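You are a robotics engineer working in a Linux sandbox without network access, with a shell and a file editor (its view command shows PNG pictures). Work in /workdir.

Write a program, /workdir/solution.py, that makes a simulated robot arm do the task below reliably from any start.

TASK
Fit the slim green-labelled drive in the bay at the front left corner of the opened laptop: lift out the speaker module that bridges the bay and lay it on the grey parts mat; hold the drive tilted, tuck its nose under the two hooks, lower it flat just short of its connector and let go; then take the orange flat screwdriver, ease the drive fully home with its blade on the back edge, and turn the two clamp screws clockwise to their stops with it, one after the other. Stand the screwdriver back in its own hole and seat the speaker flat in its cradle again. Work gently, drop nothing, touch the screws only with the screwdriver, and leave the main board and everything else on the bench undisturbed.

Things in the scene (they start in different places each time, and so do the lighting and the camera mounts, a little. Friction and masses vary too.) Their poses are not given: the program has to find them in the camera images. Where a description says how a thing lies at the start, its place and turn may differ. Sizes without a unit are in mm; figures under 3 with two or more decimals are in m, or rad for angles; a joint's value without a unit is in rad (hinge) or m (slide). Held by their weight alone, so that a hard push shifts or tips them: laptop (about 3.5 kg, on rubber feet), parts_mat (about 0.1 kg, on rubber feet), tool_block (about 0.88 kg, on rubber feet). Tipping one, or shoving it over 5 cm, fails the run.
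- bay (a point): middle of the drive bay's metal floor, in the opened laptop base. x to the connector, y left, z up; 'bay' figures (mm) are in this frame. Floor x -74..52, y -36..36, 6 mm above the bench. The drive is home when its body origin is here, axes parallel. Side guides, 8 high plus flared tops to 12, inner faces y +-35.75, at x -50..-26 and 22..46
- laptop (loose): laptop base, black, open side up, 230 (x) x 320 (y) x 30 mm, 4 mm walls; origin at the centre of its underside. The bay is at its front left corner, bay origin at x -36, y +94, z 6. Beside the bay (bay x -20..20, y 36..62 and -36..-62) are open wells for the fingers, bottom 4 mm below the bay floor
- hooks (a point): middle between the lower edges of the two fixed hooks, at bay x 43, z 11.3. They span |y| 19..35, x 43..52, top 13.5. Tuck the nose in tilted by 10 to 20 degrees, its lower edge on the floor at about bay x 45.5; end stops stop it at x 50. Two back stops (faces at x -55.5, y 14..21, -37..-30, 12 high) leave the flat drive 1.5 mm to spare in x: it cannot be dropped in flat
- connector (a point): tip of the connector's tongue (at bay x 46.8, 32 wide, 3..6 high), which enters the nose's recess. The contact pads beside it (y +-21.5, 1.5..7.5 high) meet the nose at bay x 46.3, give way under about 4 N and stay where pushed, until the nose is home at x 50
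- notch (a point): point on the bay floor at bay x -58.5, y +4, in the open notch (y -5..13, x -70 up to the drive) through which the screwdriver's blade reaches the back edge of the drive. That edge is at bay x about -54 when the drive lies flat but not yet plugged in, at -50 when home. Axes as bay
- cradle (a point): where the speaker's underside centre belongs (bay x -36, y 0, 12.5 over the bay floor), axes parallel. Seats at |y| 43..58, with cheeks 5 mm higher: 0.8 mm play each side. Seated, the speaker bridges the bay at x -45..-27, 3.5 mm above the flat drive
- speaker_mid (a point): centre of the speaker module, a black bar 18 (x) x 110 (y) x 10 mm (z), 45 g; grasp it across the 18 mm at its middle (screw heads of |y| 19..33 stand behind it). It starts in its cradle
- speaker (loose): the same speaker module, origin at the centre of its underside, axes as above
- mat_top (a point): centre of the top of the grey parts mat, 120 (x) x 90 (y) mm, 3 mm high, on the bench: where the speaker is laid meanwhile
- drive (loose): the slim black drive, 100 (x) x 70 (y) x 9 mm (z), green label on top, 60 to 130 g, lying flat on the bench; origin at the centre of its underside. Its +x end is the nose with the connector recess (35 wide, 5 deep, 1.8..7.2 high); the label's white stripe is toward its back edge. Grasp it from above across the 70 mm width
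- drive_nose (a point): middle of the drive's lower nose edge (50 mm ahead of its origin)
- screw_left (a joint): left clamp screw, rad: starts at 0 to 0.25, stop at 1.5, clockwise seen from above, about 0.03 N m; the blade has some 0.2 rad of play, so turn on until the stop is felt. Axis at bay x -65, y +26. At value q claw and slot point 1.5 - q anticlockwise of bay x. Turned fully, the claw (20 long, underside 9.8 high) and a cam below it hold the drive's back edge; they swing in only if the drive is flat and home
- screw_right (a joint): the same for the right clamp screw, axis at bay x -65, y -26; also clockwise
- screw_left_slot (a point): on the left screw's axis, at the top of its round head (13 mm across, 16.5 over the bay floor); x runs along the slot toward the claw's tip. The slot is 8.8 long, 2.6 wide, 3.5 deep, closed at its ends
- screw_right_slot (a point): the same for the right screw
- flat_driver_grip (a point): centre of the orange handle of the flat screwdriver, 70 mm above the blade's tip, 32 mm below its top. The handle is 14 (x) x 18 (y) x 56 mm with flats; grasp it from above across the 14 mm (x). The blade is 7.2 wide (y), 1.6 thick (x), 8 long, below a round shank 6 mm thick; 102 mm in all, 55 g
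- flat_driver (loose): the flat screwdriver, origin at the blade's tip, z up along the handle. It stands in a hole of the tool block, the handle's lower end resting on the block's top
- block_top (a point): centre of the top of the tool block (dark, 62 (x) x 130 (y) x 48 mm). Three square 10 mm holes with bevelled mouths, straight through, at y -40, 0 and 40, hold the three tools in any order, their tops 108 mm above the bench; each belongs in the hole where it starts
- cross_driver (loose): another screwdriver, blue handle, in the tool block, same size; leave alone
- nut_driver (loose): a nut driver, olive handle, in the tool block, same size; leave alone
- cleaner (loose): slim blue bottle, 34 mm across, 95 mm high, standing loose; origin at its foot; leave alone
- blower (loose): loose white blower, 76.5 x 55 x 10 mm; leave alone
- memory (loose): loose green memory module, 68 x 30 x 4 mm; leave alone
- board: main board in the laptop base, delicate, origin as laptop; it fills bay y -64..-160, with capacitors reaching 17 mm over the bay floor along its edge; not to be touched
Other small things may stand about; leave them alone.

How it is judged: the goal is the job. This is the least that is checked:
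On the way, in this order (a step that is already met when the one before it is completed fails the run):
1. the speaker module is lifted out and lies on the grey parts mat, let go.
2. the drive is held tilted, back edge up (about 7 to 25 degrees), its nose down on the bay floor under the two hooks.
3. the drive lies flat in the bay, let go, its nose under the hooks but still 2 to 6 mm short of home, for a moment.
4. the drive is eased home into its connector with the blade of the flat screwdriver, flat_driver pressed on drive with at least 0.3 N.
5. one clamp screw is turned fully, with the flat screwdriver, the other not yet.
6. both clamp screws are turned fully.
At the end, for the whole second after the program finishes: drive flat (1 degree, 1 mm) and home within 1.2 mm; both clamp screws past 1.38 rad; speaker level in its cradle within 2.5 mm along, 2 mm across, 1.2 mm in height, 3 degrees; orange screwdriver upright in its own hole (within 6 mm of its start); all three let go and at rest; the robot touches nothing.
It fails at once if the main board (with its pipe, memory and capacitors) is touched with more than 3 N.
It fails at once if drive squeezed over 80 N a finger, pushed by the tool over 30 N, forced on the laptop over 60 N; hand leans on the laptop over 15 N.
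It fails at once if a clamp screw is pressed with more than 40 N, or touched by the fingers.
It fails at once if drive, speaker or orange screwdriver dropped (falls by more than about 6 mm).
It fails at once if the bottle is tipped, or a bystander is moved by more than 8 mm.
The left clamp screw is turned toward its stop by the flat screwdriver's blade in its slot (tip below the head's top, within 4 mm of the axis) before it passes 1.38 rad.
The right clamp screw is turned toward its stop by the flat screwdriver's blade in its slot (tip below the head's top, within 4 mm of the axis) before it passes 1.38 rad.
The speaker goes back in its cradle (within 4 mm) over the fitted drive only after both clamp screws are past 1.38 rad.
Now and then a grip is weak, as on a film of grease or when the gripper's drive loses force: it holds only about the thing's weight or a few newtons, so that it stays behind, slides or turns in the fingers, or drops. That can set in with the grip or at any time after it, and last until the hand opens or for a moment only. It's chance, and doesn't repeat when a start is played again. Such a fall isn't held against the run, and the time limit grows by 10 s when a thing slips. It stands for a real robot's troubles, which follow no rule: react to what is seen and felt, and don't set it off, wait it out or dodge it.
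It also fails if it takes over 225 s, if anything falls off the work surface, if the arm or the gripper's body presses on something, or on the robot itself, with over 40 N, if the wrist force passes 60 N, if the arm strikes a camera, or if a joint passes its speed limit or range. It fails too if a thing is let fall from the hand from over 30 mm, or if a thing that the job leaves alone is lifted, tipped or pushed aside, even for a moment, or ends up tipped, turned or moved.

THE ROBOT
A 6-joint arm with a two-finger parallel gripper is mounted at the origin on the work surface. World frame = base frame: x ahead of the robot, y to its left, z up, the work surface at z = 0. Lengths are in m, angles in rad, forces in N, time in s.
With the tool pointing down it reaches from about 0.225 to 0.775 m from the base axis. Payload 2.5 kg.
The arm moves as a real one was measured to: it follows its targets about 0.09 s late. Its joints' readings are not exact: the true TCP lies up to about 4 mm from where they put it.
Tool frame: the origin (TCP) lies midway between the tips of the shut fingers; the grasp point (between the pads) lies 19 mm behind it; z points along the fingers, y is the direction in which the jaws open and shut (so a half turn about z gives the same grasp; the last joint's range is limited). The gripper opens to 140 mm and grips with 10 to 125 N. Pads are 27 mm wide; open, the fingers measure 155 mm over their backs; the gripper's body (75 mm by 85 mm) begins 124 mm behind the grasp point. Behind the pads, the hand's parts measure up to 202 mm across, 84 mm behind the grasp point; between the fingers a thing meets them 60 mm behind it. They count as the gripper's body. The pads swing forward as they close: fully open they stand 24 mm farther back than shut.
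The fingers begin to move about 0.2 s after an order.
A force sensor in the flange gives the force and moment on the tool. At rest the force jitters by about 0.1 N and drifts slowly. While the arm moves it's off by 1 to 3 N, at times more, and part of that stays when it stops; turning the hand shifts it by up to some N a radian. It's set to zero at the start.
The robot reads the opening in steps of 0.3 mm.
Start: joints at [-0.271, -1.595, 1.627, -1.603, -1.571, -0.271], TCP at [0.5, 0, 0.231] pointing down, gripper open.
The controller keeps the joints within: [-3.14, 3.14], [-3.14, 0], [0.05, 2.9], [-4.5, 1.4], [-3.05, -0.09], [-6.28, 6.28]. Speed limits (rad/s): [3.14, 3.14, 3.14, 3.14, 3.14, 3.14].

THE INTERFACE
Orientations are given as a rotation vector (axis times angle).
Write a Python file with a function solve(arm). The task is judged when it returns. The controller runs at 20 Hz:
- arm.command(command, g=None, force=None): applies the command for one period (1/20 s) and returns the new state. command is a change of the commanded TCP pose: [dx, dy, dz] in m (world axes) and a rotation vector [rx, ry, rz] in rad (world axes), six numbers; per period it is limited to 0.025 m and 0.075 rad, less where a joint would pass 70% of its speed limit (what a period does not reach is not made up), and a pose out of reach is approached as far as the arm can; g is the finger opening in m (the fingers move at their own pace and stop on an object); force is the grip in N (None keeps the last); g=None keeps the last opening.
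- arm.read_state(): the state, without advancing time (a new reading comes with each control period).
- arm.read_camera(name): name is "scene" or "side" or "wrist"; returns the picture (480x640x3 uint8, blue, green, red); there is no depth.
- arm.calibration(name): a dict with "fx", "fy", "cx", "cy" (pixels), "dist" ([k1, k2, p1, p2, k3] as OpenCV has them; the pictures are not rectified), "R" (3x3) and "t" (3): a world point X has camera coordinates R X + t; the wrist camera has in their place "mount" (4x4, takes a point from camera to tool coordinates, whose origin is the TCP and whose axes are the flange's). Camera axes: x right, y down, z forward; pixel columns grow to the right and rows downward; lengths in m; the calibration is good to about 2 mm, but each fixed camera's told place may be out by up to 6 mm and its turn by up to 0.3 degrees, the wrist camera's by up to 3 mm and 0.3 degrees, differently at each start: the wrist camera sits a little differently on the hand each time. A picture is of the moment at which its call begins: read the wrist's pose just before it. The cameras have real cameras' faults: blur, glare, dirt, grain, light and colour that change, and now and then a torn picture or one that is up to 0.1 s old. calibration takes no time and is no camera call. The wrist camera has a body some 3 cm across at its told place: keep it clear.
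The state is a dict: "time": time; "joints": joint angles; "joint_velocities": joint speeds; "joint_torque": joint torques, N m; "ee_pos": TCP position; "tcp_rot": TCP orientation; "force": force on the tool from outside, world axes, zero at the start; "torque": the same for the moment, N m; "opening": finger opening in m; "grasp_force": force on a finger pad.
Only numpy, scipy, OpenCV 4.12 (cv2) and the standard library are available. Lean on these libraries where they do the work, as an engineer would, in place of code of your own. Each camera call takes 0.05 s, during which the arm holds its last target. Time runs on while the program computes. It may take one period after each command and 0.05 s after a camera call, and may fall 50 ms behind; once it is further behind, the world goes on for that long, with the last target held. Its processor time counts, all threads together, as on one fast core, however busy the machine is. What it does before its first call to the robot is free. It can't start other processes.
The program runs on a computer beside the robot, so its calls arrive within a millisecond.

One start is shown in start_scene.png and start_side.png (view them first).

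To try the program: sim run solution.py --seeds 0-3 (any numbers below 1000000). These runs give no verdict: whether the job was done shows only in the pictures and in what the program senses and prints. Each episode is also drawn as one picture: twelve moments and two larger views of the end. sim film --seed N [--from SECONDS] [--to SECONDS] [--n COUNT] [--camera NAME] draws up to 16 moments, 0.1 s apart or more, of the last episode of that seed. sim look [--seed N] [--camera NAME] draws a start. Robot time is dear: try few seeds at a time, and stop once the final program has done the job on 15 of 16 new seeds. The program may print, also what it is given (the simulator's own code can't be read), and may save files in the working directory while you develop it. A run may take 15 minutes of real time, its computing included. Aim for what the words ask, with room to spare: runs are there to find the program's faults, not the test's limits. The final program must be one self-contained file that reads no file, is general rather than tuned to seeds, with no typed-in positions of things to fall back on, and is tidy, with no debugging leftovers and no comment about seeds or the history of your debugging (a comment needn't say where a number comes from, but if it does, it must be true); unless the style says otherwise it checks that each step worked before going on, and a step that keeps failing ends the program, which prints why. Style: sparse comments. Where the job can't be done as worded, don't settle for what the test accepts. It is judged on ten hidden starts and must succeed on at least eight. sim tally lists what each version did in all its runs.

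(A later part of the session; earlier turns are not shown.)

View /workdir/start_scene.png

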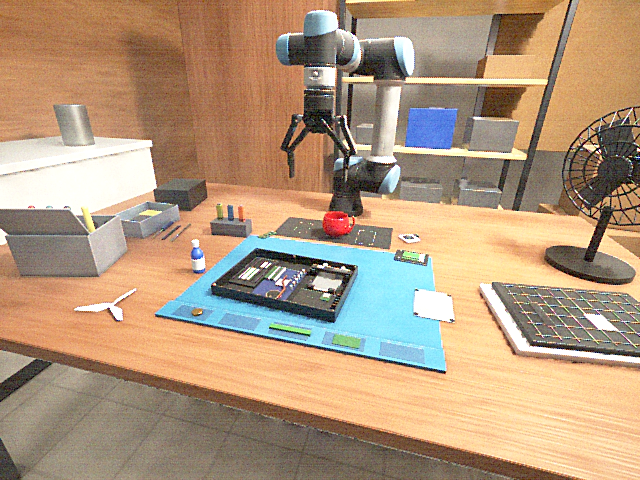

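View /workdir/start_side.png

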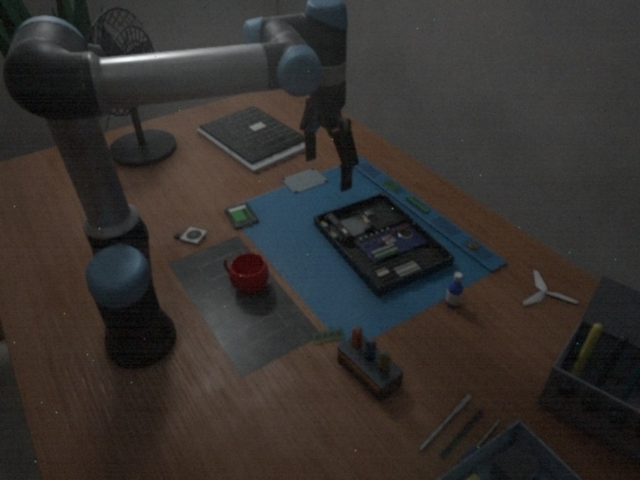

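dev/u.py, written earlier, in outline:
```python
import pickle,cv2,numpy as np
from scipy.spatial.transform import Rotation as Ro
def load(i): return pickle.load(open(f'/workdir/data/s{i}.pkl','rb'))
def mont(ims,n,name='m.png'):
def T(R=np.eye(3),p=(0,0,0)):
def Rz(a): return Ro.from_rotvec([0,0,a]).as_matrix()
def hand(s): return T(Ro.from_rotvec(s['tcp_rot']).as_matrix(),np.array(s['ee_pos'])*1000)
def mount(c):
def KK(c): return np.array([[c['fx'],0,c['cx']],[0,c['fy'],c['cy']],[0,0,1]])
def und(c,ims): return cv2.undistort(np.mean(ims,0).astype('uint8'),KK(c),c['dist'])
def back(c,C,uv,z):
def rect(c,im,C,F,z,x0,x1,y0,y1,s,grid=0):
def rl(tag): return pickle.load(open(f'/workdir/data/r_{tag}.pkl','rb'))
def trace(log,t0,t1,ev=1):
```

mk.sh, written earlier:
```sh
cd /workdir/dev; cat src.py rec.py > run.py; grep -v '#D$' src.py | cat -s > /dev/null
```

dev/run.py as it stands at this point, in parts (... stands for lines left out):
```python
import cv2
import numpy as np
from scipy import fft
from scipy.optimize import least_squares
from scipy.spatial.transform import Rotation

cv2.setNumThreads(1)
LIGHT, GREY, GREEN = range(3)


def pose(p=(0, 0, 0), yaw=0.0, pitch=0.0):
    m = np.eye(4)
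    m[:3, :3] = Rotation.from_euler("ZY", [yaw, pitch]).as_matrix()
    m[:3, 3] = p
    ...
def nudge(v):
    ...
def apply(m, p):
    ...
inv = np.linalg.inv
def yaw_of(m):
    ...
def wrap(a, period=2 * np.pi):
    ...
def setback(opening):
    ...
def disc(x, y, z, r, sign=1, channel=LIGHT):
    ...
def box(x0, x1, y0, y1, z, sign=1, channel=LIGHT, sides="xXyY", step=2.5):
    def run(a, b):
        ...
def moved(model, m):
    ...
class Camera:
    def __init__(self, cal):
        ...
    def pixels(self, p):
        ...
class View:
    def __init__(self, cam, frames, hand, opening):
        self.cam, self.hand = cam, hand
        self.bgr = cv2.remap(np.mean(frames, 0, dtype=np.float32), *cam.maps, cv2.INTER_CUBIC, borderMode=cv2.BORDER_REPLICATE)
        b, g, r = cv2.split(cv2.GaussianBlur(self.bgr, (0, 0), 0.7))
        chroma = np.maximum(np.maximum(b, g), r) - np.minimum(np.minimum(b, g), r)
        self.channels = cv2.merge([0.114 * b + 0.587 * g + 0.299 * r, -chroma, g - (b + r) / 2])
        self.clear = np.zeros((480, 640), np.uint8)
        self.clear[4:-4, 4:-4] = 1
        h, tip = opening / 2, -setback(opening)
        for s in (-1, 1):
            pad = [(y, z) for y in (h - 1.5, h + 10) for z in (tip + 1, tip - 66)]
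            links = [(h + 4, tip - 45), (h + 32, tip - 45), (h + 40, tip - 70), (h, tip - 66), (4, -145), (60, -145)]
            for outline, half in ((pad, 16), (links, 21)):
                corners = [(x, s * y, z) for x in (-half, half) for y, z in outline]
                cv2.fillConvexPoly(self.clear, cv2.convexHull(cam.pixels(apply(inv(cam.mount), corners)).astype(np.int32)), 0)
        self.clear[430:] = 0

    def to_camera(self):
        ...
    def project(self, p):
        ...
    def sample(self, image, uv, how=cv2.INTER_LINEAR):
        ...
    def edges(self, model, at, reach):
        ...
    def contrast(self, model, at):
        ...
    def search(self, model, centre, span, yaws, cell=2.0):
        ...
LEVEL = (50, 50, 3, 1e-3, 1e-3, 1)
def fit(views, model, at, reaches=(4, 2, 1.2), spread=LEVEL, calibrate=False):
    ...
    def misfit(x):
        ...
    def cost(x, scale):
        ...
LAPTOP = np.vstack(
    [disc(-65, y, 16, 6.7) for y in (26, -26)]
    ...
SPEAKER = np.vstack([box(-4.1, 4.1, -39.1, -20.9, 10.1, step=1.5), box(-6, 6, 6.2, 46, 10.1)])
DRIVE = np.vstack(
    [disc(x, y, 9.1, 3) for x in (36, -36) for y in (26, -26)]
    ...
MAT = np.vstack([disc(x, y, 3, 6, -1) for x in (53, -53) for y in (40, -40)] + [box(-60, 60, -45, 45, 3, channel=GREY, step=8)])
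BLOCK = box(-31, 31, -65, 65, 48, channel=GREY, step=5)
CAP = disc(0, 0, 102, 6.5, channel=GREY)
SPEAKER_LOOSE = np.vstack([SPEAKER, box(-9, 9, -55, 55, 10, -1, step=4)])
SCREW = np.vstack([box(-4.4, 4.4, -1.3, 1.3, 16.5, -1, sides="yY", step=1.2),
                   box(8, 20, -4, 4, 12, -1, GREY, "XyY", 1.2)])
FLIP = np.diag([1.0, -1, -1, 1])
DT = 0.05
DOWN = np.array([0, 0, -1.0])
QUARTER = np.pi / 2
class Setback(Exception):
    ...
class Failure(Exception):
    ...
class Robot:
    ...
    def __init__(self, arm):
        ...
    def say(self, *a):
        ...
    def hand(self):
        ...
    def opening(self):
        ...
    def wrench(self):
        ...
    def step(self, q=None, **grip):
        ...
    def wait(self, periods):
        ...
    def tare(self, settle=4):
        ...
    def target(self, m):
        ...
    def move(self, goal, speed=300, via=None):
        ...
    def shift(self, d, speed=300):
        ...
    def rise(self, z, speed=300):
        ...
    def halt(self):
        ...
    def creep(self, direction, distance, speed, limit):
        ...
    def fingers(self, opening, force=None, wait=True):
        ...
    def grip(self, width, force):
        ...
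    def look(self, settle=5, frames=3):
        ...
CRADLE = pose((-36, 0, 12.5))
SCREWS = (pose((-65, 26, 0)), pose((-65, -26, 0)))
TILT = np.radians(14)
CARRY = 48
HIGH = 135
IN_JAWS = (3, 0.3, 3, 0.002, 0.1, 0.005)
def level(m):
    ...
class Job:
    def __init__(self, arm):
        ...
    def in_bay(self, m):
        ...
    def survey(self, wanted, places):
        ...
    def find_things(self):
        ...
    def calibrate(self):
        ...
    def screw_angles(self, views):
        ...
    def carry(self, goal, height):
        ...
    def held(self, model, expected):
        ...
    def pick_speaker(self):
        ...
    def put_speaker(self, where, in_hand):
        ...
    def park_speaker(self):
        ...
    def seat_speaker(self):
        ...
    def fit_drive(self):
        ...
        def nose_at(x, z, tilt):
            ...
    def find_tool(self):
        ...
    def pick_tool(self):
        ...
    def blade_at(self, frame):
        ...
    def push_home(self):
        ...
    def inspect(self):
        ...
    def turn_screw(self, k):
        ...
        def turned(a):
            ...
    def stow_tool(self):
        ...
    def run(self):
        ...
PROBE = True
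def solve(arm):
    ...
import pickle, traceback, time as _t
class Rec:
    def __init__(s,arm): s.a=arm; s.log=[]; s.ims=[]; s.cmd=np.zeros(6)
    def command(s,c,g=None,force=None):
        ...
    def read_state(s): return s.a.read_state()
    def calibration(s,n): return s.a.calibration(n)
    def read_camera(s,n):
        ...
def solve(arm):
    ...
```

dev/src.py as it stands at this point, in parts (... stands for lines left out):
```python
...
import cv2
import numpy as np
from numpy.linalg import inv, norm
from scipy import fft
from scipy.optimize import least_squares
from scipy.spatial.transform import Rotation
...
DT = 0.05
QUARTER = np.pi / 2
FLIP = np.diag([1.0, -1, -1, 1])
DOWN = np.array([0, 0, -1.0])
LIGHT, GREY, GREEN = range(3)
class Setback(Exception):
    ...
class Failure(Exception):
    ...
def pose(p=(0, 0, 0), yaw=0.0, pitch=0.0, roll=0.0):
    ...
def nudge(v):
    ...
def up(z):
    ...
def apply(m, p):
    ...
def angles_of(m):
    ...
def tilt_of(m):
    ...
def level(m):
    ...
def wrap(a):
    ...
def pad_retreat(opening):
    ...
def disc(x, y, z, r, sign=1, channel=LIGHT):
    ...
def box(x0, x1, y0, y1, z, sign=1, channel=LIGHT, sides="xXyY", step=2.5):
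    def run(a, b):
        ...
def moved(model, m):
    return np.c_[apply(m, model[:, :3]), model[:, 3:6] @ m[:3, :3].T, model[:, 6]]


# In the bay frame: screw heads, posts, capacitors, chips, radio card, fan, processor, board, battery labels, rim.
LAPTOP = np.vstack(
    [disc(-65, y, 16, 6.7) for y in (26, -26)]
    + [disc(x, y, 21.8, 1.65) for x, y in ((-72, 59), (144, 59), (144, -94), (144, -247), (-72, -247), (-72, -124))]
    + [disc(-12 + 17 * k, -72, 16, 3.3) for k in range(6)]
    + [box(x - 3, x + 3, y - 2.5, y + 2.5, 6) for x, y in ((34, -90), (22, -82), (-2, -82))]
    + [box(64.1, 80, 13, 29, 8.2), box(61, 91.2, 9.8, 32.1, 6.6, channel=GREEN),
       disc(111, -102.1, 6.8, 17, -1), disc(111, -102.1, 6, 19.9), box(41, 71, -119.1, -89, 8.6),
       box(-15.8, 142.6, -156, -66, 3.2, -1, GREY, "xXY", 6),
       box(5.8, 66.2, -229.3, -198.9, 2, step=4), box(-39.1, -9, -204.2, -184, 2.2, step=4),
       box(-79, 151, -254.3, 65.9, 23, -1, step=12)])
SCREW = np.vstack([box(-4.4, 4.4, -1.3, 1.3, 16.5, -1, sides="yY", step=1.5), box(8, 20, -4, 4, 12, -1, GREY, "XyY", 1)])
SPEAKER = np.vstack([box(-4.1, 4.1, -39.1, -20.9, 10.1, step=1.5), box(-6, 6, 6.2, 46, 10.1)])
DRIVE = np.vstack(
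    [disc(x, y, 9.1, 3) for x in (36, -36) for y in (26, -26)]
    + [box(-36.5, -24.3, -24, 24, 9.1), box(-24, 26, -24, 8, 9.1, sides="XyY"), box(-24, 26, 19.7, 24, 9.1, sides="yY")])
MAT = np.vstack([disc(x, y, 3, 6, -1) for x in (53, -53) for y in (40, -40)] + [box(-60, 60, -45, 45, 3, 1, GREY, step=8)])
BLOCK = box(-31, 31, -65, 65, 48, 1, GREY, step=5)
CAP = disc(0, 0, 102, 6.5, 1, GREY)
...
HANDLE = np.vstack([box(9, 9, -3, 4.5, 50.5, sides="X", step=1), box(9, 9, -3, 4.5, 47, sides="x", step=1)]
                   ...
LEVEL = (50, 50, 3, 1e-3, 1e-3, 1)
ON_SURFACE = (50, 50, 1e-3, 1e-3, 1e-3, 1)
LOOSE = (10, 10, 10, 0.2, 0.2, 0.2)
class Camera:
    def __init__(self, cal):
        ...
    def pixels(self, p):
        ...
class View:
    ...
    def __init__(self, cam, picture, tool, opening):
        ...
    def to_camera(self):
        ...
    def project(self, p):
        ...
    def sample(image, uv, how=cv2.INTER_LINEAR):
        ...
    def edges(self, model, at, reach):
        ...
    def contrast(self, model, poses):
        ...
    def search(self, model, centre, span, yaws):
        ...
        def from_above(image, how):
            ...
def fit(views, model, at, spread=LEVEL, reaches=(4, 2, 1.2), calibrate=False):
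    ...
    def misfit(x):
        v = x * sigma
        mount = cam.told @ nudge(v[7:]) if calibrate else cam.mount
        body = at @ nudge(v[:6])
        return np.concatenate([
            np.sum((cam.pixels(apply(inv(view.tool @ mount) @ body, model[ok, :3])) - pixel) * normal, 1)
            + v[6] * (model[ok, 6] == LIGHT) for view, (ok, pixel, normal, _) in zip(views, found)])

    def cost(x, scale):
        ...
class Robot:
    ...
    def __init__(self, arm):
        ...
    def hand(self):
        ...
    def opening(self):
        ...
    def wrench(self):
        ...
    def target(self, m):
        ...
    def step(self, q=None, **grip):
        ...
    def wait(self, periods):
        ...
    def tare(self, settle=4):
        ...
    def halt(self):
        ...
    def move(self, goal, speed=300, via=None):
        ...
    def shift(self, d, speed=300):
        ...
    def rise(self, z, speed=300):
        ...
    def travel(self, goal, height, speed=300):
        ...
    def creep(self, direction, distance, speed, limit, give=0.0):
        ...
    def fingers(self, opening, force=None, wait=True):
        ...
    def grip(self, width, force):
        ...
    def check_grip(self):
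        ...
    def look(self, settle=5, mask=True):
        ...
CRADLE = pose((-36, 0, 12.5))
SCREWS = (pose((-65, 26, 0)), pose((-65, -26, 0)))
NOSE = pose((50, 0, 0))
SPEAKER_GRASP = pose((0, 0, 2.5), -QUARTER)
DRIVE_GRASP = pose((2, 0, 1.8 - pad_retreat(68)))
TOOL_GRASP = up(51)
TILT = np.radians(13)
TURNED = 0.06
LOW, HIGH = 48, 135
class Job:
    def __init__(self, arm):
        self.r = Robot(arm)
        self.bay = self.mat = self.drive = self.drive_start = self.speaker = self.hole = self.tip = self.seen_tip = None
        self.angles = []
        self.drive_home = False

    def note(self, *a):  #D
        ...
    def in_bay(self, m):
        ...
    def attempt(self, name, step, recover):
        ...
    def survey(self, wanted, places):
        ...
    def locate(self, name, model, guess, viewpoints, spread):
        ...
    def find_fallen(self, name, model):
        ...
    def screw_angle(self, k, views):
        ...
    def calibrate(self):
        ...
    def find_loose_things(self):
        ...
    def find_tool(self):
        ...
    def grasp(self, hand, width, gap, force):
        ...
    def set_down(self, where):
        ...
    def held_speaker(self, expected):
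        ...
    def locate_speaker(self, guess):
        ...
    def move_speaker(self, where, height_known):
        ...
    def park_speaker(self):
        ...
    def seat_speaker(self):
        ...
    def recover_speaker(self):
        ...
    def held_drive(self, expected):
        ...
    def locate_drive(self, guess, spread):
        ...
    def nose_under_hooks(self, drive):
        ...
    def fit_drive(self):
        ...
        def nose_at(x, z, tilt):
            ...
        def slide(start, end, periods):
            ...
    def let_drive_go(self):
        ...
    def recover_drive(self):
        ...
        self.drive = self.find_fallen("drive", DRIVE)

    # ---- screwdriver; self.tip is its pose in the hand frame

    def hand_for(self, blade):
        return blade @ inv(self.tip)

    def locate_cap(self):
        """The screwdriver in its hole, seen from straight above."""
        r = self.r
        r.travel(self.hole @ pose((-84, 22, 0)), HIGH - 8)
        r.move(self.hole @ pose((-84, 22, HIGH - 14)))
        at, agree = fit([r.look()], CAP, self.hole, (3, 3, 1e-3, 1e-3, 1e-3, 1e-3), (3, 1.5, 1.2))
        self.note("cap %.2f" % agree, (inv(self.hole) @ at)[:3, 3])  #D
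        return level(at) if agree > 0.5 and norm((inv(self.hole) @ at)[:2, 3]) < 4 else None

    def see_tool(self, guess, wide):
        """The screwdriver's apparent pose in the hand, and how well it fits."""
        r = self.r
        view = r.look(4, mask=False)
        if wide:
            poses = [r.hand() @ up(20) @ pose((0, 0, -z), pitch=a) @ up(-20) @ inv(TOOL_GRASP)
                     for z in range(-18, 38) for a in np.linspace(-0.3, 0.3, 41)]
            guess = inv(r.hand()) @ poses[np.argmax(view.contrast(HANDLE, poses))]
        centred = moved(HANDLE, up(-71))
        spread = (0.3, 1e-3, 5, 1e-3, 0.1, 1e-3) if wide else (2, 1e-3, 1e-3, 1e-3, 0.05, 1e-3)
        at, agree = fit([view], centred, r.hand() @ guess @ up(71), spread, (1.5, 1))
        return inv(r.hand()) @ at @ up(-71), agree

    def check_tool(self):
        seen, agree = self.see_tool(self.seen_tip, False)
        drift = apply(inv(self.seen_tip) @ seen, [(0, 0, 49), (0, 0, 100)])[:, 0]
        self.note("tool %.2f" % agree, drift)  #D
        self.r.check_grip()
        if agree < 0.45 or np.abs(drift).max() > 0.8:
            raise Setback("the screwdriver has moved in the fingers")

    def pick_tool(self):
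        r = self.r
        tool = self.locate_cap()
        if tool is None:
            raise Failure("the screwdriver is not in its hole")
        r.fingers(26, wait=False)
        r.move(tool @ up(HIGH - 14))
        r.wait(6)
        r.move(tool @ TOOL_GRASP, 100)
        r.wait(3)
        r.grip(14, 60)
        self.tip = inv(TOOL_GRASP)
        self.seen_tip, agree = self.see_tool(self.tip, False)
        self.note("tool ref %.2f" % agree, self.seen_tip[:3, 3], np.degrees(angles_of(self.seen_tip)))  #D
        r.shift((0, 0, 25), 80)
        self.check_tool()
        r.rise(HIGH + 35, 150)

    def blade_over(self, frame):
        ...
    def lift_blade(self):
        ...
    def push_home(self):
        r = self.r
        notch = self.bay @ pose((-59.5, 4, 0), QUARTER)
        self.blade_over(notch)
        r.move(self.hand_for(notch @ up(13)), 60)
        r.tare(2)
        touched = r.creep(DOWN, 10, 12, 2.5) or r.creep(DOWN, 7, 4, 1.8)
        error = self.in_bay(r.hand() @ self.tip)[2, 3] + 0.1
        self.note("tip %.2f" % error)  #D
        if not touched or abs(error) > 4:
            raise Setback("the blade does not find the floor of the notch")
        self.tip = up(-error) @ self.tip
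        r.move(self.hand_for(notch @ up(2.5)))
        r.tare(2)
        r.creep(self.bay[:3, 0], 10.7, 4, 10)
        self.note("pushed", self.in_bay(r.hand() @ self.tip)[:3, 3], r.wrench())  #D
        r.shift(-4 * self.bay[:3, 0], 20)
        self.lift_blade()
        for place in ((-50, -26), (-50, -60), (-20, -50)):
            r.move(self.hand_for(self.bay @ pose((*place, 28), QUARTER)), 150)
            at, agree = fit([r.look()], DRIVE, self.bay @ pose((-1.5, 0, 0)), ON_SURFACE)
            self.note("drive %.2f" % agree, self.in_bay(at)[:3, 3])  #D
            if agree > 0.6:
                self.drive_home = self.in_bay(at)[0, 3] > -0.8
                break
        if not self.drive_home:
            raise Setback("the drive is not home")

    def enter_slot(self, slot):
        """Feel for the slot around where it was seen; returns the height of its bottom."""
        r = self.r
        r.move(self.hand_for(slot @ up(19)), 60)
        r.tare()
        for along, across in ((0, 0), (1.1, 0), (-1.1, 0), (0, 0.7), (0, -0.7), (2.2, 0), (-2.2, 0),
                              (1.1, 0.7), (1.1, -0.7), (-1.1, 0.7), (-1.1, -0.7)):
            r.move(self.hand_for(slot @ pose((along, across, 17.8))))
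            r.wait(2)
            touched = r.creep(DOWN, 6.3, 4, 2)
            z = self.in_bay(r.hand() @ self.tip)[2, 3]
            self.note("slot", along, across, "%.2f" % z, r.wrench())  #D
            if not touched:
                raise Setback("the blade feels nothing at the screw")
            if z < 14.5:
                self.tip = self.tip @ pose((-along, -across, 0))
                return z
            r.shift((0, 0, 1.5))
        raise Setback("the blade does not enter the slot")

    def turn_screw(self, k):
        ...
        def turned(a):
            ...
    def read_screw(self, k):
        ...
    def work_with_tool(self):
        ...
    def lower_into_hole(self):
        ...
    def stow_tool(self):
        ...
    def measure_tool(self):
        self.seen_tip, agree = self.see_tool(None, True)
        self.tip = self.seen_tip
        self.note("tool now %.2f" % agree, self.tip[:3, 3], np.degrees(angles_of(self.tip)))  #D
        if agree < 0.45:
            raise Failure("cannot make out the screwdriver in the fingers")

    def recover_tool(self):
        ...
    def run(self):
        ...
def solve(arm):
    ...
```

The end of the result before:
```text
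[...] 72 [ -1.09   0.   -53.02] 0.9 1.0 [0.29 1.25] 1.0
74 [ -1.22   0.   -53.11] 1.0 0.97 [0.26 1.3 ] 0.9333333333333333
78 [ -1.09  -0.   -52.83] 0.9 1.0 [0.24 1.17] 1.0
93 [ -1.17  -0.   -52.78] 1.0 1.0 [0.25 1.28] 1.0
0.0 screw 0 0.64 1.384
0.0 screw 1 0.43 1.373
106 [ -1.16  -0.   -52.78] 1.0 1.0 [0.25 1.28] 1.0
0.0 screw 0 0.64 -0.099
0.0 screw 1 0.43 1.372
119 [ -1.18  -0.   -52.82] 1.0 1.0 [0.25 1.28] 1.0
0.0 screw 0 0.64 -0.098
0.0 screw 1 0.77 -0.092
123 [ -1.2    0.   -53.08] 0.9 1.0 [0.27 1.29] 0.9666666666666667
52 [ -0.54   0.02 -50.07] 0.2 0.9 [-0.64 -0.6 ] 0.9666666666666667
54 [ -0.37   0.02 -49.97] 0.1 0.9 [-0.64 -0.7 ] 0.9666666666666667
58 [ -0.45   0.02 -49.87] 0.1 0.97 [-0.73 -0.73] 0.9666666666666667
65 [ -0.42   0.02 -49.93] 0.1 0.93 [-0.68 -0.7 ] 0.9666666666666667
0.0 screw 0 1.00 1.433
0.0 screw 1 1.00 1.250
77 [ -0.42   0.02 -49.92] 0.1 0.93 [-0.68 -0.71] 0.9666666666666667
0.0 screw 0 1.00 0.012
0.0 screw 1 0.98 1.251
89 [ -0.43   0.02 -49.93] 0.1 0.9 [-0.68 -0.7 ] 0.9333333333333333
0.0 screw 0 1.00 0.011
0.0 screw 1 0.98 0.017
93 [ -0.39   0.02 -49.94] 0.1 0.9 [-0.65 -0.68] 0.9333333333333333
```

```bash
cd /workdir/dev; cat > t4.py <<'E'
from u import rl,mont,hand
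exec(open('src.py').read())
np.set_printoptions(precision=2,suppress=True,linewidth=160)
c,log,ims,N=rl('321639'); cam=Camera(c); cam.mount=N['mount']
n,st,im=[i for i in ims if 118<i[1]['time']<120][0]; v=View(cam,im,hand(st),13)
def top(img,F,z,x0,x1,y0,y1,s):
    A=np.array([[0,-1/s,x1],[-1/s,0,y1],[0,0,z],[0,0,1]])
    return cv2.warpPerspective(np.clip(img,0,255).astype('uint8'),v.cam.K@(v.to_camera()@F@A)[:3],(int((y1-y0)*s),int((x1-x0)*s)),flags=cv2.WARP_INVERSE_MAP|cv2.INTER_CUBIC)
mont([top(i,N['bay'],12,-75,-40,-40,40,12) for i in(v.bgr,-v.channels[...,1]*2)],1)
P=[N['bay']@SCREWS[0]@pose(yaw=a) for a in np.arange(-.2,.2,.02)]
print(v.contrast(SCREW,P))
at=N['bay']@SCREWS[0]; ok,px,nr,_=v.edges(SCREW,at,1.2); print(np.c_[SCREW[ok,:2],np.sum((v.project(apply(at,SCREW[ok,:3]))-px)*nr,1)])
E
python3 t4.py
```

View /workdir/m.png

```text
[0.28 0.32 0.36 0.38 0.38 0.33 0.25 0.15 0.08 0.07 0.11 0.18 0.27 0.35 0.37 0.35 0.32 0.28 0.27 0.24]
[[-3.14 -1.3  -0.16]
 [-1.89 -1.3  -0.36]
 [-0.63 -1.3  -0.32]
 [ 0.63 -1.3  -0.31]
 [ 1.89 -1.3  -0.28]
 [ 3.14 -1.3  -0.21]
 [-3.14  1.3  -1.1 ]
 [-1.89  1.3  -1.14]
 [-0.63  1.3  -1.17]
 [ 0.63  1.3  -1.17]
 [ 1.89  1.3  -1.23]
 [ 3.14  1.3  -1.29]
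 [20.   -3.11  1.68]
 [20.   -2.22  1.72]
 [20.   -1.33  1.76]
 [20.   -0.44  1.74]
 [20.    0.44  1.72]
 [20.    1.33  1.77]
 [20.    2.22  1.8 ]
 [20.    3.11  1.76]
 [ 8.92 -4.   -0.71]
 [ 9.85 -4.   -0.75]
 [10.77 -4.   -0.84]
 [11.69 -4.   -0.88]
 [12.62 -4.   -0.87]
 [13.54 -4.   -0.81]
 [ 8.92  4.   -1.07]
 [ 9.85  4.   -1.1 ]
 [10.77  4.   -1.16]
 [11.69  4.   -1.37]
 [12.62  4.   -1.44]
 [13.54  4.   -1.61]
 [14.46  4.    1.27]
 [15.38  4.    1.32]
 [16.31  4.    1.46]
 [17.23  4.    1.53]
 [18.15  4.    1.54]
 [19.08  4.    1.43]]
```

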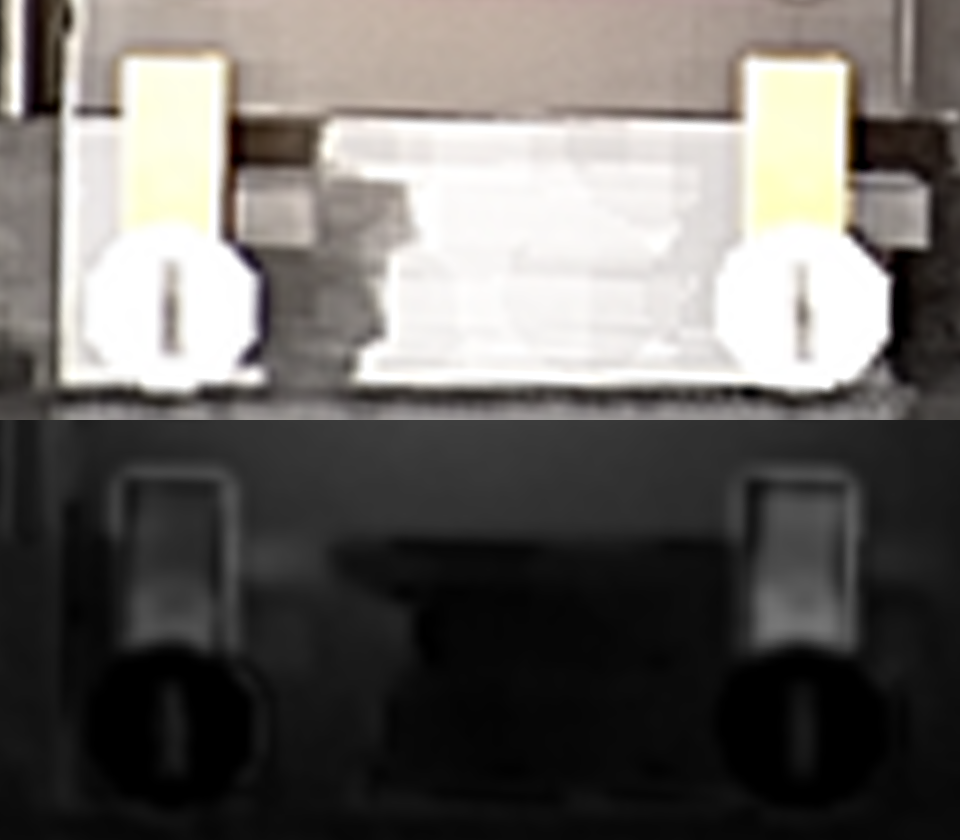

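```bash
cd /workdir/dev; python3 - <<'E'
s=open('src.py').read()
def R(a,b):
    global s
    assert a in s,a
    s=s.replace(a,b)
R("LIGHT, GREY, GREEN = range(3)","LIGHT, BRASS, GREY, GREEN = range(4)")
R('box(8, 20, -4, 4, 12, -1, GREY, "XyY", 1)','box(8, 20, -4, 4, 12, 1, BRASS, "XyY", 1)')
R("        self.channels = cv2.merge([0.114 * b + 0.587 * g + 0.299 * r, -chroma, g - (b + r) / 2])",
  "        light = 0.114 * b + 0.587 * g + 0.299 * r\n        self.channels = cv2.merge([light, light + 0.7 * (r - b), -chroma, g - (b + r) / 2])")
R("(model[ok, 6] == LIGHT)","(model[ok, 6] <= BRASS)")
R("self.tip = self.seen_tip = None","self.tip = None\n        self.handle = HANDLE")
R("view.contrast(HANDLE, poses)","view.contrast(self.handle, poses)")
R("moved(HANDLE, up(-71))","moved(self.handle, up(-71))")
R("self.see_tool(self.seen_tip, False)","self.see_tool(self.tip, False)")
R("apply(inv(self.seen_tip) @ seen","apply(inv(self.tip) @ seen")
R('''        self.tip = inv(TOOL_GRASP)
        self.seen_tip, agree = self.see_tool(self.tip, False)
        self.note("tool ref %.2f" % agree, self.seen_tip[:3, 3], np.degrees(angles_of(self.seen_tip)))  #D
''','''        self.tip, self.handle = inv(TOOL_GRASP), HANDLE
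        seen, agree = self.see_tool(self.tip, False)
        self.handle = moved(HANDLE, inv(self.tip) @ seen)
        self.note("tool ref %.2f" % agree, seen[:3, 3], np.degrees(angles_of(seen)))  #D
''')
R('''        self.seen_tip, agree = self.see_tool(None, True)
        self.tip = self.seen_tip
''','''        self.tip, agree = self.see_tool(None, True)
''')
# corrections of the tip must leave the handle's picture where it is
R("        self.tip = up(-error) @ self.tip\n","        self.correct_tip(up(-error))\n")
R("                self.tip = self.tip @ pose((-along, -across, 0))\n","                self.correct_tip(pose((-along, -across, 0)))\n")
R('''    def locate_cap(self):''','''    def correct_tip(self, change):
        self.tip = self.tip @ change
        self.handle = moved(self.handle, inv(change))

    def locate_cap(self):''')
open('src.py','w').write(s)
E
python3 t3.py | grep screw; sh mk.sh; cd ..; time sim run dev/run.py --seeds 5-8 > o.txt; cat o.txt
```

```text
seed 5: ran (145.91 s, 2.66 s of it while the program computed)
  peaks (forces smoothed over 0.04 s; joint_speed as a share of its limit): {'wrist_N': 21.61, 'joint_speed': 0.52}
  printed:
    0.5 laptop 0.62 0.91 [550.69  52.07   7.01]
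    8.1 calibrated 0.91 [548.43  53.05   6.68] [-2.56  0.83 -0.15] [ 3.23 -4.38]
    8.1 screw 0 1.00 1.359
    8.1 screw 1 0.98 1.436
    11.9 floor 0.30
    14.9 drive 0.76 0.97 [531.52 365.29   0.86]
    14.9 parts mat 0.74 1.00 [369.77 319.1   -0.68]
    18.3 speaker 1.00 (array([-0.05, -0.1 ,  0.  ]), array([ 0.09, -0.  ,  0.  ]))
    21.9 held speaker 1.00 [-0.18 -0.21 -0.  ]
    26.2 held speaker 0.97 [ 0.06 -0.03 -0.  ]
    27.6 down 1.83
    29.2 speaker 0.96 (array([ 0.35,  0.01, -0.  ]), array([-0.49, -0.  , -0.  ]))
     29.2 s  laying the speaker on the mat: done
    33.4 drive 0.96 (array([ 0.7 , -0.82, -0.71]), array([ 0.02, -0.01,  0.  ]))
    37.0 held drive 0.98 [0.46 0.21 0.16] [-0.25 -0.38  0.02]
    40.7 held drive 0.96 [ 0.07  0.26 -0.32] [-0.2   0.14  0.05]
    41.6 held drive 0.97 [-0.    0.28 -0.42] [-0.19 -0.02  0.07]
    44.2 held drive 0.95 [-0.03  0.29 -0.49] [-0.2  -0.14  0.09]
    44.2 nose on floor -0.21
    45.2 tucked [-2.89  0.82  1.4   0.04  1.06 -0.  ]
    45.6 held drive 0.95 [-0.04  0.29 -0.47] [-0.18 -0.09  0.11]
    47.7 flat True [-0.68  0.4   1.71  0.01  0.41  0.01]
    49.7 drive 0.98 (array([ 0.24, -0.29, -0.08]), array([ 0.29, -0.85,  0.  ]))
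     49.7 s  laying the drive in the bay: done
    53.0 tool block 0.67 0.93 [ 469.06 -425.08    0.72]
    54.4 tool block 1.00 (array([0.69, 0.13, 0.02]), array([-0.01, -0.  ,  0.  ]))
    54.8 orange [ 0.08 -0.03  0.03]
    57.2 cap 0.90 [ 0.48 -0.24  0.  ]
    60.2 tool ref 0.97 [ -1.53   0.01 -50.97] [-0.    1.53  0.01]
    61.1 tool 0.93 [-0.03  0.02]
    65.5 tool 0.87 [-0.03 -0.03]
    66.5 tool 0.87 [-0.04 -0.06]
    69.0 tip -0.06
    72.3 pushed [-49.99   4.11   2.  ] [-6.88  0.41  2.07  0.21  2.64  0.01]
    73.6 tool 0.87 [-0.04 -0.05]
    74.4 drive 0.98 [-0.03 -0.64 -0.  ]
    75.3 tool 0.83 [-0.02 -0.16]
    77.5 slot 0 0 12.81 [-0.93 -0.26  4.35  0.08  0.41  0.03]
    82.0 turned -0.76 [-40, -56, -36, -48, -25, -49, -49, -67, -42, -40, -51, -58, -53, -45, -44, -58, -36, -46, -70, -65, -58, -44, -55, -62, -59, -58, -44, -78, -39, -51, -27, -17, -35, -54, -58, -47, -31, -50, -60, -41, -41, -21, -17, -27, -40]
    83.5 tool 1.00 [ 0.02 -1.14]
     83.5 s  easing the drive home and clamping it: the screwdriver has moved in the fingers
    83.9 tool now 1.00 [  1.42   0.01 -49.84] [-0.   -1.23  0.01]
    86.5 tool now 0.87 [  1.38   0.01 -49.9 ] [-0.   -1.2   0.01]
    88.1 tool now 0.70 [  0.68   0.01 -44.87] [-0.   -0.63  0.01]
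    89.0 tool 0.77 [ 0.03 -0.07]
    89.6 tool 0.67 [ 0.06 -0.48]
    90.2 screw 0 1.00 -0.009
    92.1 tool 0.70 [-0.02  0.63]
    93.0 slot 0 0 18.85 [-2.27  1.18  7.99  0.22  0.9  -0.01]
    93.5 slot 1.1 0 18.91 [-1.33 -1.73  7.47 -0.85  0.58  0.01]
    93.9 slot -1.1 0 18.91 [-0.39  2.93  7.95  1.18  0.15 -0.  ]
    94.4 slot 0 0.7 18.99 [ 1.5  -0.33  5.93 -0.12 -0.54  0.02]
    94.8 slot 0 -0.7 18.83 [-3.31  1.28  9.75  0.37  1.33 -0.03]
     95.0 s  easing the drive home and clamping it: the hand met something on its way
    95.3 tool now 0.67 [  2.16   0.01 -43.8 ] [-0.   -1.87  0.01]
    96.5 tool now 0.73 [  0.05   0.   -45.06] [-0. -0.  0.]
    98.3 tool now 0.80 [ -0.52   0.01 -55.54] [-0.    0.31  0.01]
    99.3 tool 0.80 [-0.02  0.01]
    99.8 tool 0.80 [-0.02  0.01]
    101.4 slot 0 0 15.16 [-1.88 -0.43  3.93  0.06  0.42  0.  ]
    102.5 slot 1.1 0 15.16 [-1.78 -0.18  3.58  0.08  0.43 -0.01]
    103.7 slot -1.1 0 15.17 [-1.61  1.74  4.1   0.61  0.31 -0.03]
    104.8 slot 0 0.7 15.12 [-0.25 -0.02  4.15 -0.02 -0.1  -0.01]
    105.9 slot 0 -0.7 15.17 [-1.62  0.3   4.    0.07  0.4  -0.01]
    107.0 slot 2.2 0 15.18 [-1.6  -1.43  4.07 -0.6   0.53  0.01]
    108.2 slot -2.2 0 15.18 [-0.79  3.43  3.67  1.4   0.1  -0.02]
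    109.3 slot 1.1 0.7 15.23 [ 0.26 -0.3   3.07 -0.06 -0.26  0.02]
    110.5 slot 1.1 -0.7 15.16 [-1.89 -0.15  3.79  0.07  0.38 -0.01]
    111.7 slot -1.1 0.7 15.14 [-0.05  0.78  4.11  0.48 -0.22 -0.01]
    112.7 slot -1.1 -0.7 15.29 [-0.88  1.27  2.82  0.56  0.16 -0.  ]
    112.8 s  easing the drive home and clamping it: the blade does not enter the slot
    113.2 tool now 0.80 [ -0.46   0.01 -55.57] [-0.    0.26  0.01]
    114.4 tool now 0.80 [ -0.48   0.01 -55.56] [-0.    0.28  0.01]
    116.1 tool now 0.80 [ -0.26   0.01 -51.47] [-0.    0.1   0.01]
    117.1 tool 0.80 [-0.   -0.01]
    117.5 tool 0.80 [ 0.   -0.01]
    119.2 slot 0 0 14.75 [-1.23  0.84  4.39  0.11  0.43 -0.02]
    120.4 slot 1.1 0 14.75 [-1.95  0.    3.79 -0.08  0.46 -0.02]
    121.7 slot -1.1 0 14.76 [-1.3   1.18  4.23  0.29  0.39 -0.03]
    122.9 slot 0 0.7 14.72 [ 0.39 -0.03  4.52 -0.01 -0.11 -0.01]
    124.1 slot 0 -0.7 14.76 [-1.16  0.63  4.55  0.09  0.39 -0.04]
    125.4 slot 2.2 0 14.78 [-1.59 -1.76  4.28 -0.89  0.56 -0.04]
    126.6 slot -2.2 0 14.77 [ 0.05  3.01  3.96  1.1   0.15 -0.02]
    127.9 slot 1.1 0.7 14.83 [ 0.44 -0.04  3.11 -0.19 -0.21 -0.01]
    129.1 slot 1.1 -0.7 14.76 [-0.86  0.22  4.22 -0.09  0.39 -0.02]
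    130.4 slot -1.1 0.7 14.72 [ 0.56  0.74  4.63  0.21 -0.19 -0.03]
    131.6 slot -1.1 -0.7 14.76 [-0.61  0.77  4.13  0.31  0.28 -0.01]
    131.7 s  easing the drive home and clamping it: the blade does not enter the slot
    132.0 tool now 0.80 [ -0.18   0.01 -51.54] [-0.    0.03  0.01]
    133.3 tool now 0.80 [ -0.25   0.01 -51.49] [-0.    0.09  0.01]
    134.9 tool now 0.80 [ -0.06   0.01 -51.36] [-0.   -0.08  0.01]
    135.9 tool 0.80 [0.02 0.  ]
    136.3 tool 0.80 [0.02 0.  ]
    138.1 slot 0 0 14.49 [-1.05 -0.02  3.03  0.07  0.3   0.01]
    142.8 turned -0.76 [-71, -54, -68, -70, -65, -80, -84, -80, -73, -84, -73, -68, -67, -104, -66, -62, -92, -69, -68, -72, -87, -49, -75, -83, -92, -71, -60, -81, -88, -110, -96, -51, -76, -72, -74, -54, -71, -83, -69, -54, -48, -61, -94, -68, -62]
    144.2 tool 1.00 [ 0.01 -1.26]
    144.2 s  easing the drive home and clamping it: the screwdriver has moved in the fingers
    giving up: easing the drive home and clamping it keeps failing
    tag 409844
seed 6: ran (124.57 s, 0.82 s of it while the program computed)
  peaks (forces smoothed over 0.04 s; joint_speed as a share of its limit): {'wrist_N': 15.9, 'joint_speed': 0.46}
  printed:
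    0.5 laptop 0.55 0.93 [519.13 -27.97  10.35]
    8.2 calibrated 0.90 [518.95 -27.77  10.  ] [-0.72  0.81 -0.16] [ 3.13 -5.02]
    8.2 screw 0 1.00 1.467
    8.2 screw 1 1.00 1.431
    12.8 floor -2.96
    15.8 drive 0.75 0.98 [477.92 336.08   0.17]
    15.8 parts mat 0.80 1.00 [343.26 277.65  -1.37]
    19.3 speaker 1.00 (array([-0.16, -0.27, -0.  ]), array([ 0.05, -0.  , -0.01]))
    22.9 held speaker 0.97 [-0.28 -0.01 -0.  ]
    27.4 held speaker 1.00 [0.05 0.13 0.  ]
    28.8 down 2.54
    30.4 speaker 0.66 (array([-0.56,  0.13, -0.  ]), array([ 1.2, -0. , -0. ]))
    31.4 speaker 0.99 (array([0.3 , 0.28, 0.  ]), array([-0.42, -0.  , -0.  ]))
     31.4 s  laying the speaker on the mat: done
    33.8 drive 0.98 (array([-0.02,  0.77, -0.18]), array([ 0.02, -0.01,  0.  ]))
    37.5 held drive 0.99 [ 0.38  0.23 -0.01] [-0.25 -0.34  0.02]
    41.4 held drive 0.95 [0.25 0.19 0.07] [-0.31 -0.24  0.04]
    42.3 held drive 0.94 [0.33 0.18 0.17] [-0.32 -0.5   0.06]
    44.7 held drive 0.94 [0.39 0.18 0.21] [-0.34 -0.81  0.08]
    44.7 nose on floor 0.45
    45.7 tucked [-1.34  0.7  -0.    0.04  0.36 -0.05]
    46.1 held drive 0.94 [0.32 0.18 0.16] [-0.35 -0.6   0.1 ]
    48.2 flat True [ 0.01  0.25  1.14  0.05  0.44 -0.03]
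    50.3 drive 0.90 (array([-0.03, -0.27,  0.19]), array([ 0.16, -0.32,  0.  ]))
     50.3 s  laying the drive in the bay: done
    53.2 tool block 0.75 0.88 [ 486.83 -426.35    1.68]
    54.6 tool block 1.00 (array([ 0.56,  0.26, -0.89]), array([-0.02, -0.  ,  0.  ]))
    55.0 orange [ 0.08 -0.01  0.02]
    57.3 cap 0.80 [ 0.71 -0.33 -0.  ]
    60.4 tool ref 0.87 [ -0.37   0.02 -51.  ] [0.   0.13 0.02]
    61.2 tool 0.90 [-0.03  0.03]
    65.4 tool 1.00 [-0.08 -0.16]
    66.4 tool 1.00 [-0.16  0.  ]
    68.9 tip -0.03
    72.2 pushed [-49.97   4.13   2.  ] [-6.5   0.31  2.08  0.17  2.58  0.02]
    73.5 tool 1.00 [-0.13 -0.01]
    74.3 drive 0.96 [-0.15 -0.53 -0.  ]
    75.2 tool 1.00 [-0.06 -0.05]
    77.3 slot 0 0 12.93 [-0.56 -0.61  3.74  0.08  0.3   0.01]
    81.0 turned -0.49 [145, 139, 141, 172, 147, 147, 166, 153, 169, 156, 157, 186, 181, 175, 166, 191, 171, 199, 175, 172, 192, 193, 187, 167]
    82.3 tool 0.97 [-0.12  0.04]
    83.0 screw 0 1.00 -0.008
    84.9 tool 1.00 [-0.09  0.02]
    87.1 slot 0 0 12.94 [-1.04  0.43  3.65  0.13  0.27 -0.  ]
    90.7 turned -0.49 [138, 152, 147, 139, 143, 147, 133, 142, 141, 145, 158, 166, 142, 162, 148, 135, 163, 169, 177, 151, 148, 162, 165, 183]
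    92.0 tool 1.00 [-0.21  0.09]
    92.7 screw 1 0.95 -0.027
     92.7 s  easing the drive home and clamping it: done
    96.7 tool 0.80 [-0.02  0.06]
    97.7 tool 0.87 [-0.01 -0.14]
    101.8 in hole [-0.05 -0.01  0.12]
    104.1 cap 0.85 [ 0.05 -0.08 -0.  ]
    104.1 s  standing the screwdriver back: done
    110.2 speaker 0.72 (array([-0.26, -0.25, -0.  ]), array([ 0.52, -0.  , -0.  ]))
    111.3 speaker 0.95 (array([-0.06, -0.06,  0.  ]), array([ 0.04,  0.  , -0.  ]))
    115.2 held speaker 1.00 [-0.18 -0.06 -0.  ]
    119.7 held speaker 0.94 [-0.11 -0.21 -0.  ]
    121.5 down 0.13
    123.1 speaker 1.00 (array([ 0.29, -0.11, -0.  ]), array([-0.35, -0.  , -0.01]))
    123.1 s  seating the speaker: done
    tag 109833
seed 7: ran (57.67 s, 0.77 s of it while the program computed)
  peaks (forces smoothed over 0.04 s; joint_speed as a share of its limit): {'wrist_N': 9.73, 'joint_speed': 0.45}
  printed:
    0.5 laptop 0.61 0.91 [501.4   80.8    8.54]
    8.1 calibrated 0.90 [503.13  80.88   8.48] [-1.23  2.99 -0.03] [ 3.88 -2.77]
    8.1 screw 0 0.97 1.455
    8.1 screw 1 0.94 1.349
    12.4 floor -1.46
    15.4 drive 0.75 0.98 [483.24 240.03   0.47]
    15.4 parts mat 0.37 0.93 [615.46 341.25   3.5 ]
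    18.9 speaker 1.00 (array([-0.1 , -0.09, -0.  ]), array([-0.13, -0.  , -0.  ]))
    22.5 held speaker 1.00 [-0.19 -0.23 -0.  ]
    25.9 held speaker 1.00 [-0.1  -0.04 -0.  ]
    28.0 down -2.43
    29.6 speaker 1.00 (array([ 0.2 , -0.12, -0.  ]), array([-0.19, -0.  , -0.01]))
     29.6 s  laying the speaker on the mat: done
    31.7 drive 0.99 (array([-0.04, -0.59, -0.58]), array([ 0.05, -0.01,  0.01]))
    35.3 held drive 0.99 [ 0.2   0.05 -0.14] [-0.22 -0.57  0.03]
    37.5 held drive 0.97 [ 0.26 -0.    0.1 ] [-0.25 -0.45  0.05]
    38.4 held drive 0.99 [0.24 0.01 0.06] [-0.24 -0.58  0.08]
    40.8 held drive 0.99 [0.26 0.02 0.04] [-0.23 -0.79  0.11]
    40.8 nose on floor 0.10
    41.9 tucked [-1.83 -0.16 -0.2   0.    0.44 -0.  ]
    42.3 held drive 0.99 [0.22 0.02 0.01] [-0.23 -0.67  0.14]
    44.3 flat True [-0.5  -0.46  1.35 -0.03  0.4   0.01]
    46.4 drive 0.98 (array([ 0.14, -0.13, -0.01]), array([ 0.16, -0.77,  0.  ]))
     46.4 s  laying the drive in the bay: done
    49.8 tool block 0.43 0.59 [ 567.68 -142.44    5.09]
    51.0 tool block 0.44 0.89 [ 473.3  -156.12   12.23]
    53.2 tool block 0.57 (array([13.79, -7.75, -1.98]), array([-0.88, -0.  , -0.  ]))
    54.2 tool block 0.58 (array([15.07, -3.22,  7.27]), array([-0.71,  0.  ,  0.  ]))
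    55.4 tool block 0.58 (array([15.07, -3.22,  7.27]), array([-0.71,  0.  ,  0.  ]))
    56.2 orange [-0.03 -0.03 -0.04]
    giving up: cannot tell which handle is orange
    tag 373742
seed 8: ran (124.12 s, 0.78 s of it while the program computed)
  peaks (forces smoothed over 0.04 s; joint_speed as a share of its limit): {'wrist_N': 11.09, 'joint_speed': 0.47}
  printed:
    0.5 laptop 0.61 0.92 [554.91  64.24   8.69]
    8.3 calibrated 0.91 [555.91  64.2    8.45] [-0.5   3.12 -0.11] [ 3.26 -4.82]
    8.3 screw 0 1.00 1.293
    8.3 screw 1 1.00 1.410
    12.6 floor -1.48
    15.4 drive 0.79 0.98 [504.33 249.46   0.99]
    15.4 parts mat 0.77 1.00 [317.84 351.71  -1.29]
    18.8 speaker 1.00 (array([-0.05, -0.31, -0.  ]), array([ 0.06, -0.  , -0.  ]))
    22.4 held speaker 1.00 [-0.18  0.03 -0.  ]
    27.2 held speaker 1.00 [-0.05  0.04 -0.  ]
    28.6 down 2.45
    30.1 speaker 1.00 (array([ 0.2,  0. , -0. ]), array([-0.43, -0.  , -0.01]))
     30.1 s  laying the speaker on the mat: done
    34.5 drive 0.98 (array([ 0.55,  0.01, -0.87]), array([-0.05, -0.01,  0.  ]))
    38.1 held drive 0.99 [0.32 0.31 0.04] [-0.22 -0.21  0.02]
    42.4 held drive 0.97 [0.06 0.25 0.1 ] [-0.29 -0.3   0.05]
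    43.3 held drive 0.97 [0.07 0.21 0.19] [-0.29 -0.33  0.08]
    45.5 held drive 0.97 [0.09 0.22 0.18] [-0.3  -0.54  0.11]
    45.5 nose on floor 0.72
    46.6 tucked [-1.25  0.31  0.23 -0.05  0.39 -0.03]
    47.0 held drive 0.97 [0.07 0.22 0.19] [-0.31 -0.43  0.13]
    49.0 flat True [-0.35 -0.14  0.78 -0.06  0.42 -0.  ]
    51.1 drive 0.93 (array([ 0.12, -0.25,  0.34]), array([ 0.12, -1.06, -0.  ]))
     51.1 s  laying the drive in the bay: done
    54.5 tool block 0.80 0.95 [ 467.78 -348.51    1.4 ]
    55.8 tool block 0.97 (array([ 0.06,  0.44, -0.67]), array([ 0.01,  0.  , -0.  ]))
    56.2 orange [ 0.1  -0.02  0.02]
    58.5 cap 0.85 [ 0.28 -0.26 -0.  ]
    61.6 tool ref 0.97 [ -0.36  -0.01 -51.  ] [-0.    0.13 -0.  ]
    62.4 tool 0.93 [-0.02  0.05]
    66.4 tool 0.90 [ 0.11 -0.04]
    67.5 tool 0.97 [-0.27  0.23]
    70.0 tip -0.20
    73.3 pushed [-49.96   4.06   1.99] [-6.62 -0.3   1.29 -0.2   2.49  0.01]
    74.5 tool 0.97 [-0.21  0.17]
    75.3 drive 0.96 [-0.16 -0.74 -0.  ]
    76.2 tool 0.97 [0.09 0.19]
    78.4 slot 0 0 12.95 [-0.38 -0.72  3.41  0.04  0.26  0.01]
    81.9 turned -0.51 [-34, -28, -21, -17, -28, -28, -39, -44, -14, -13, -35, -8, -40, -32, -31, -18, -27, -3, -7, -17, -16, -13, -12, -26, 0, 24]
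    83.2 tool 0.97 [0.04 0.62]
    83.9 screw 0 1.00 -0.010
    85.8 tool 1.00 [-0.08 -0.03]
    88.0 slot 0 0 12.96 [-0.65 -0.36  3.86  0.04  0.28  0.  ]
    91.6 turned -0.49 [-25, -45, -30, -41, -44, -24, -27, -25, -35, -28, -31, -27, -47, -27, -35, -25, -43, -3, -18, -3, -15, 5, -16, -10]
    92.9 tool 1.00 [-0.42  0.5 ]
    93.6 screw 1 1.00 -0.038
     93.6 s  easing the drive home and clamping it: done
    97.3 tool 0.80 [ 0.12 -0.06]
    98.4 tool 0.90 [0.05 0.06]
    102.4 in hole [-0.12 -0.05  0.21]
    104.8 cap 0.85 [ 0.   -0.11 -0.  ]
    104.8 s  standing the screwdriver back: done
    110.8 speaker 0.99 (array([ 0.01, -0.  , -0.  ]), array([ 0.02, -0.  , -0.01]))
    114.4 held speaker 1.00 [-0.21  0.03 -0.  ]
    119.2 held speaker 1.00 [ 0.   -0.04  0.  ]
    121.0 down 0.14
    122.6 speaker 1.00 (array([ 0.33, -0.02, -0.  ]), array([-0.53, -0.  , -0.01]))
    122.6 s  seating the speaker: done
    tag 364490
seed 5 drawn, picture: /workdir/pics/film_16_5.png
seed 6 drawn, picture: /workdir/pics/film_16_6.png
seed 7 drawn, picture: /workdir/pics/film_16_7.png
seed 8 drawn, picture: /workdir/pics/film_16_8.png
4 run
Traceback (most recent call last):
  File "/workdir/dev/t3.py", line 10, in <module>
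    j.r.v=View(cam,im,hand(st),None); s,a=j.see_tool(None,True); s2,a2=j.see_tool(ih,False)
                                          ~~~~~~~~~~^^^^^^^^^^^
  File "<string>", line 748, in see_tool
AttributeError: 'Job' object has no attribute 'handle'

real	3m18.193s
user	0m0.033s
sys	0m0.000s
```

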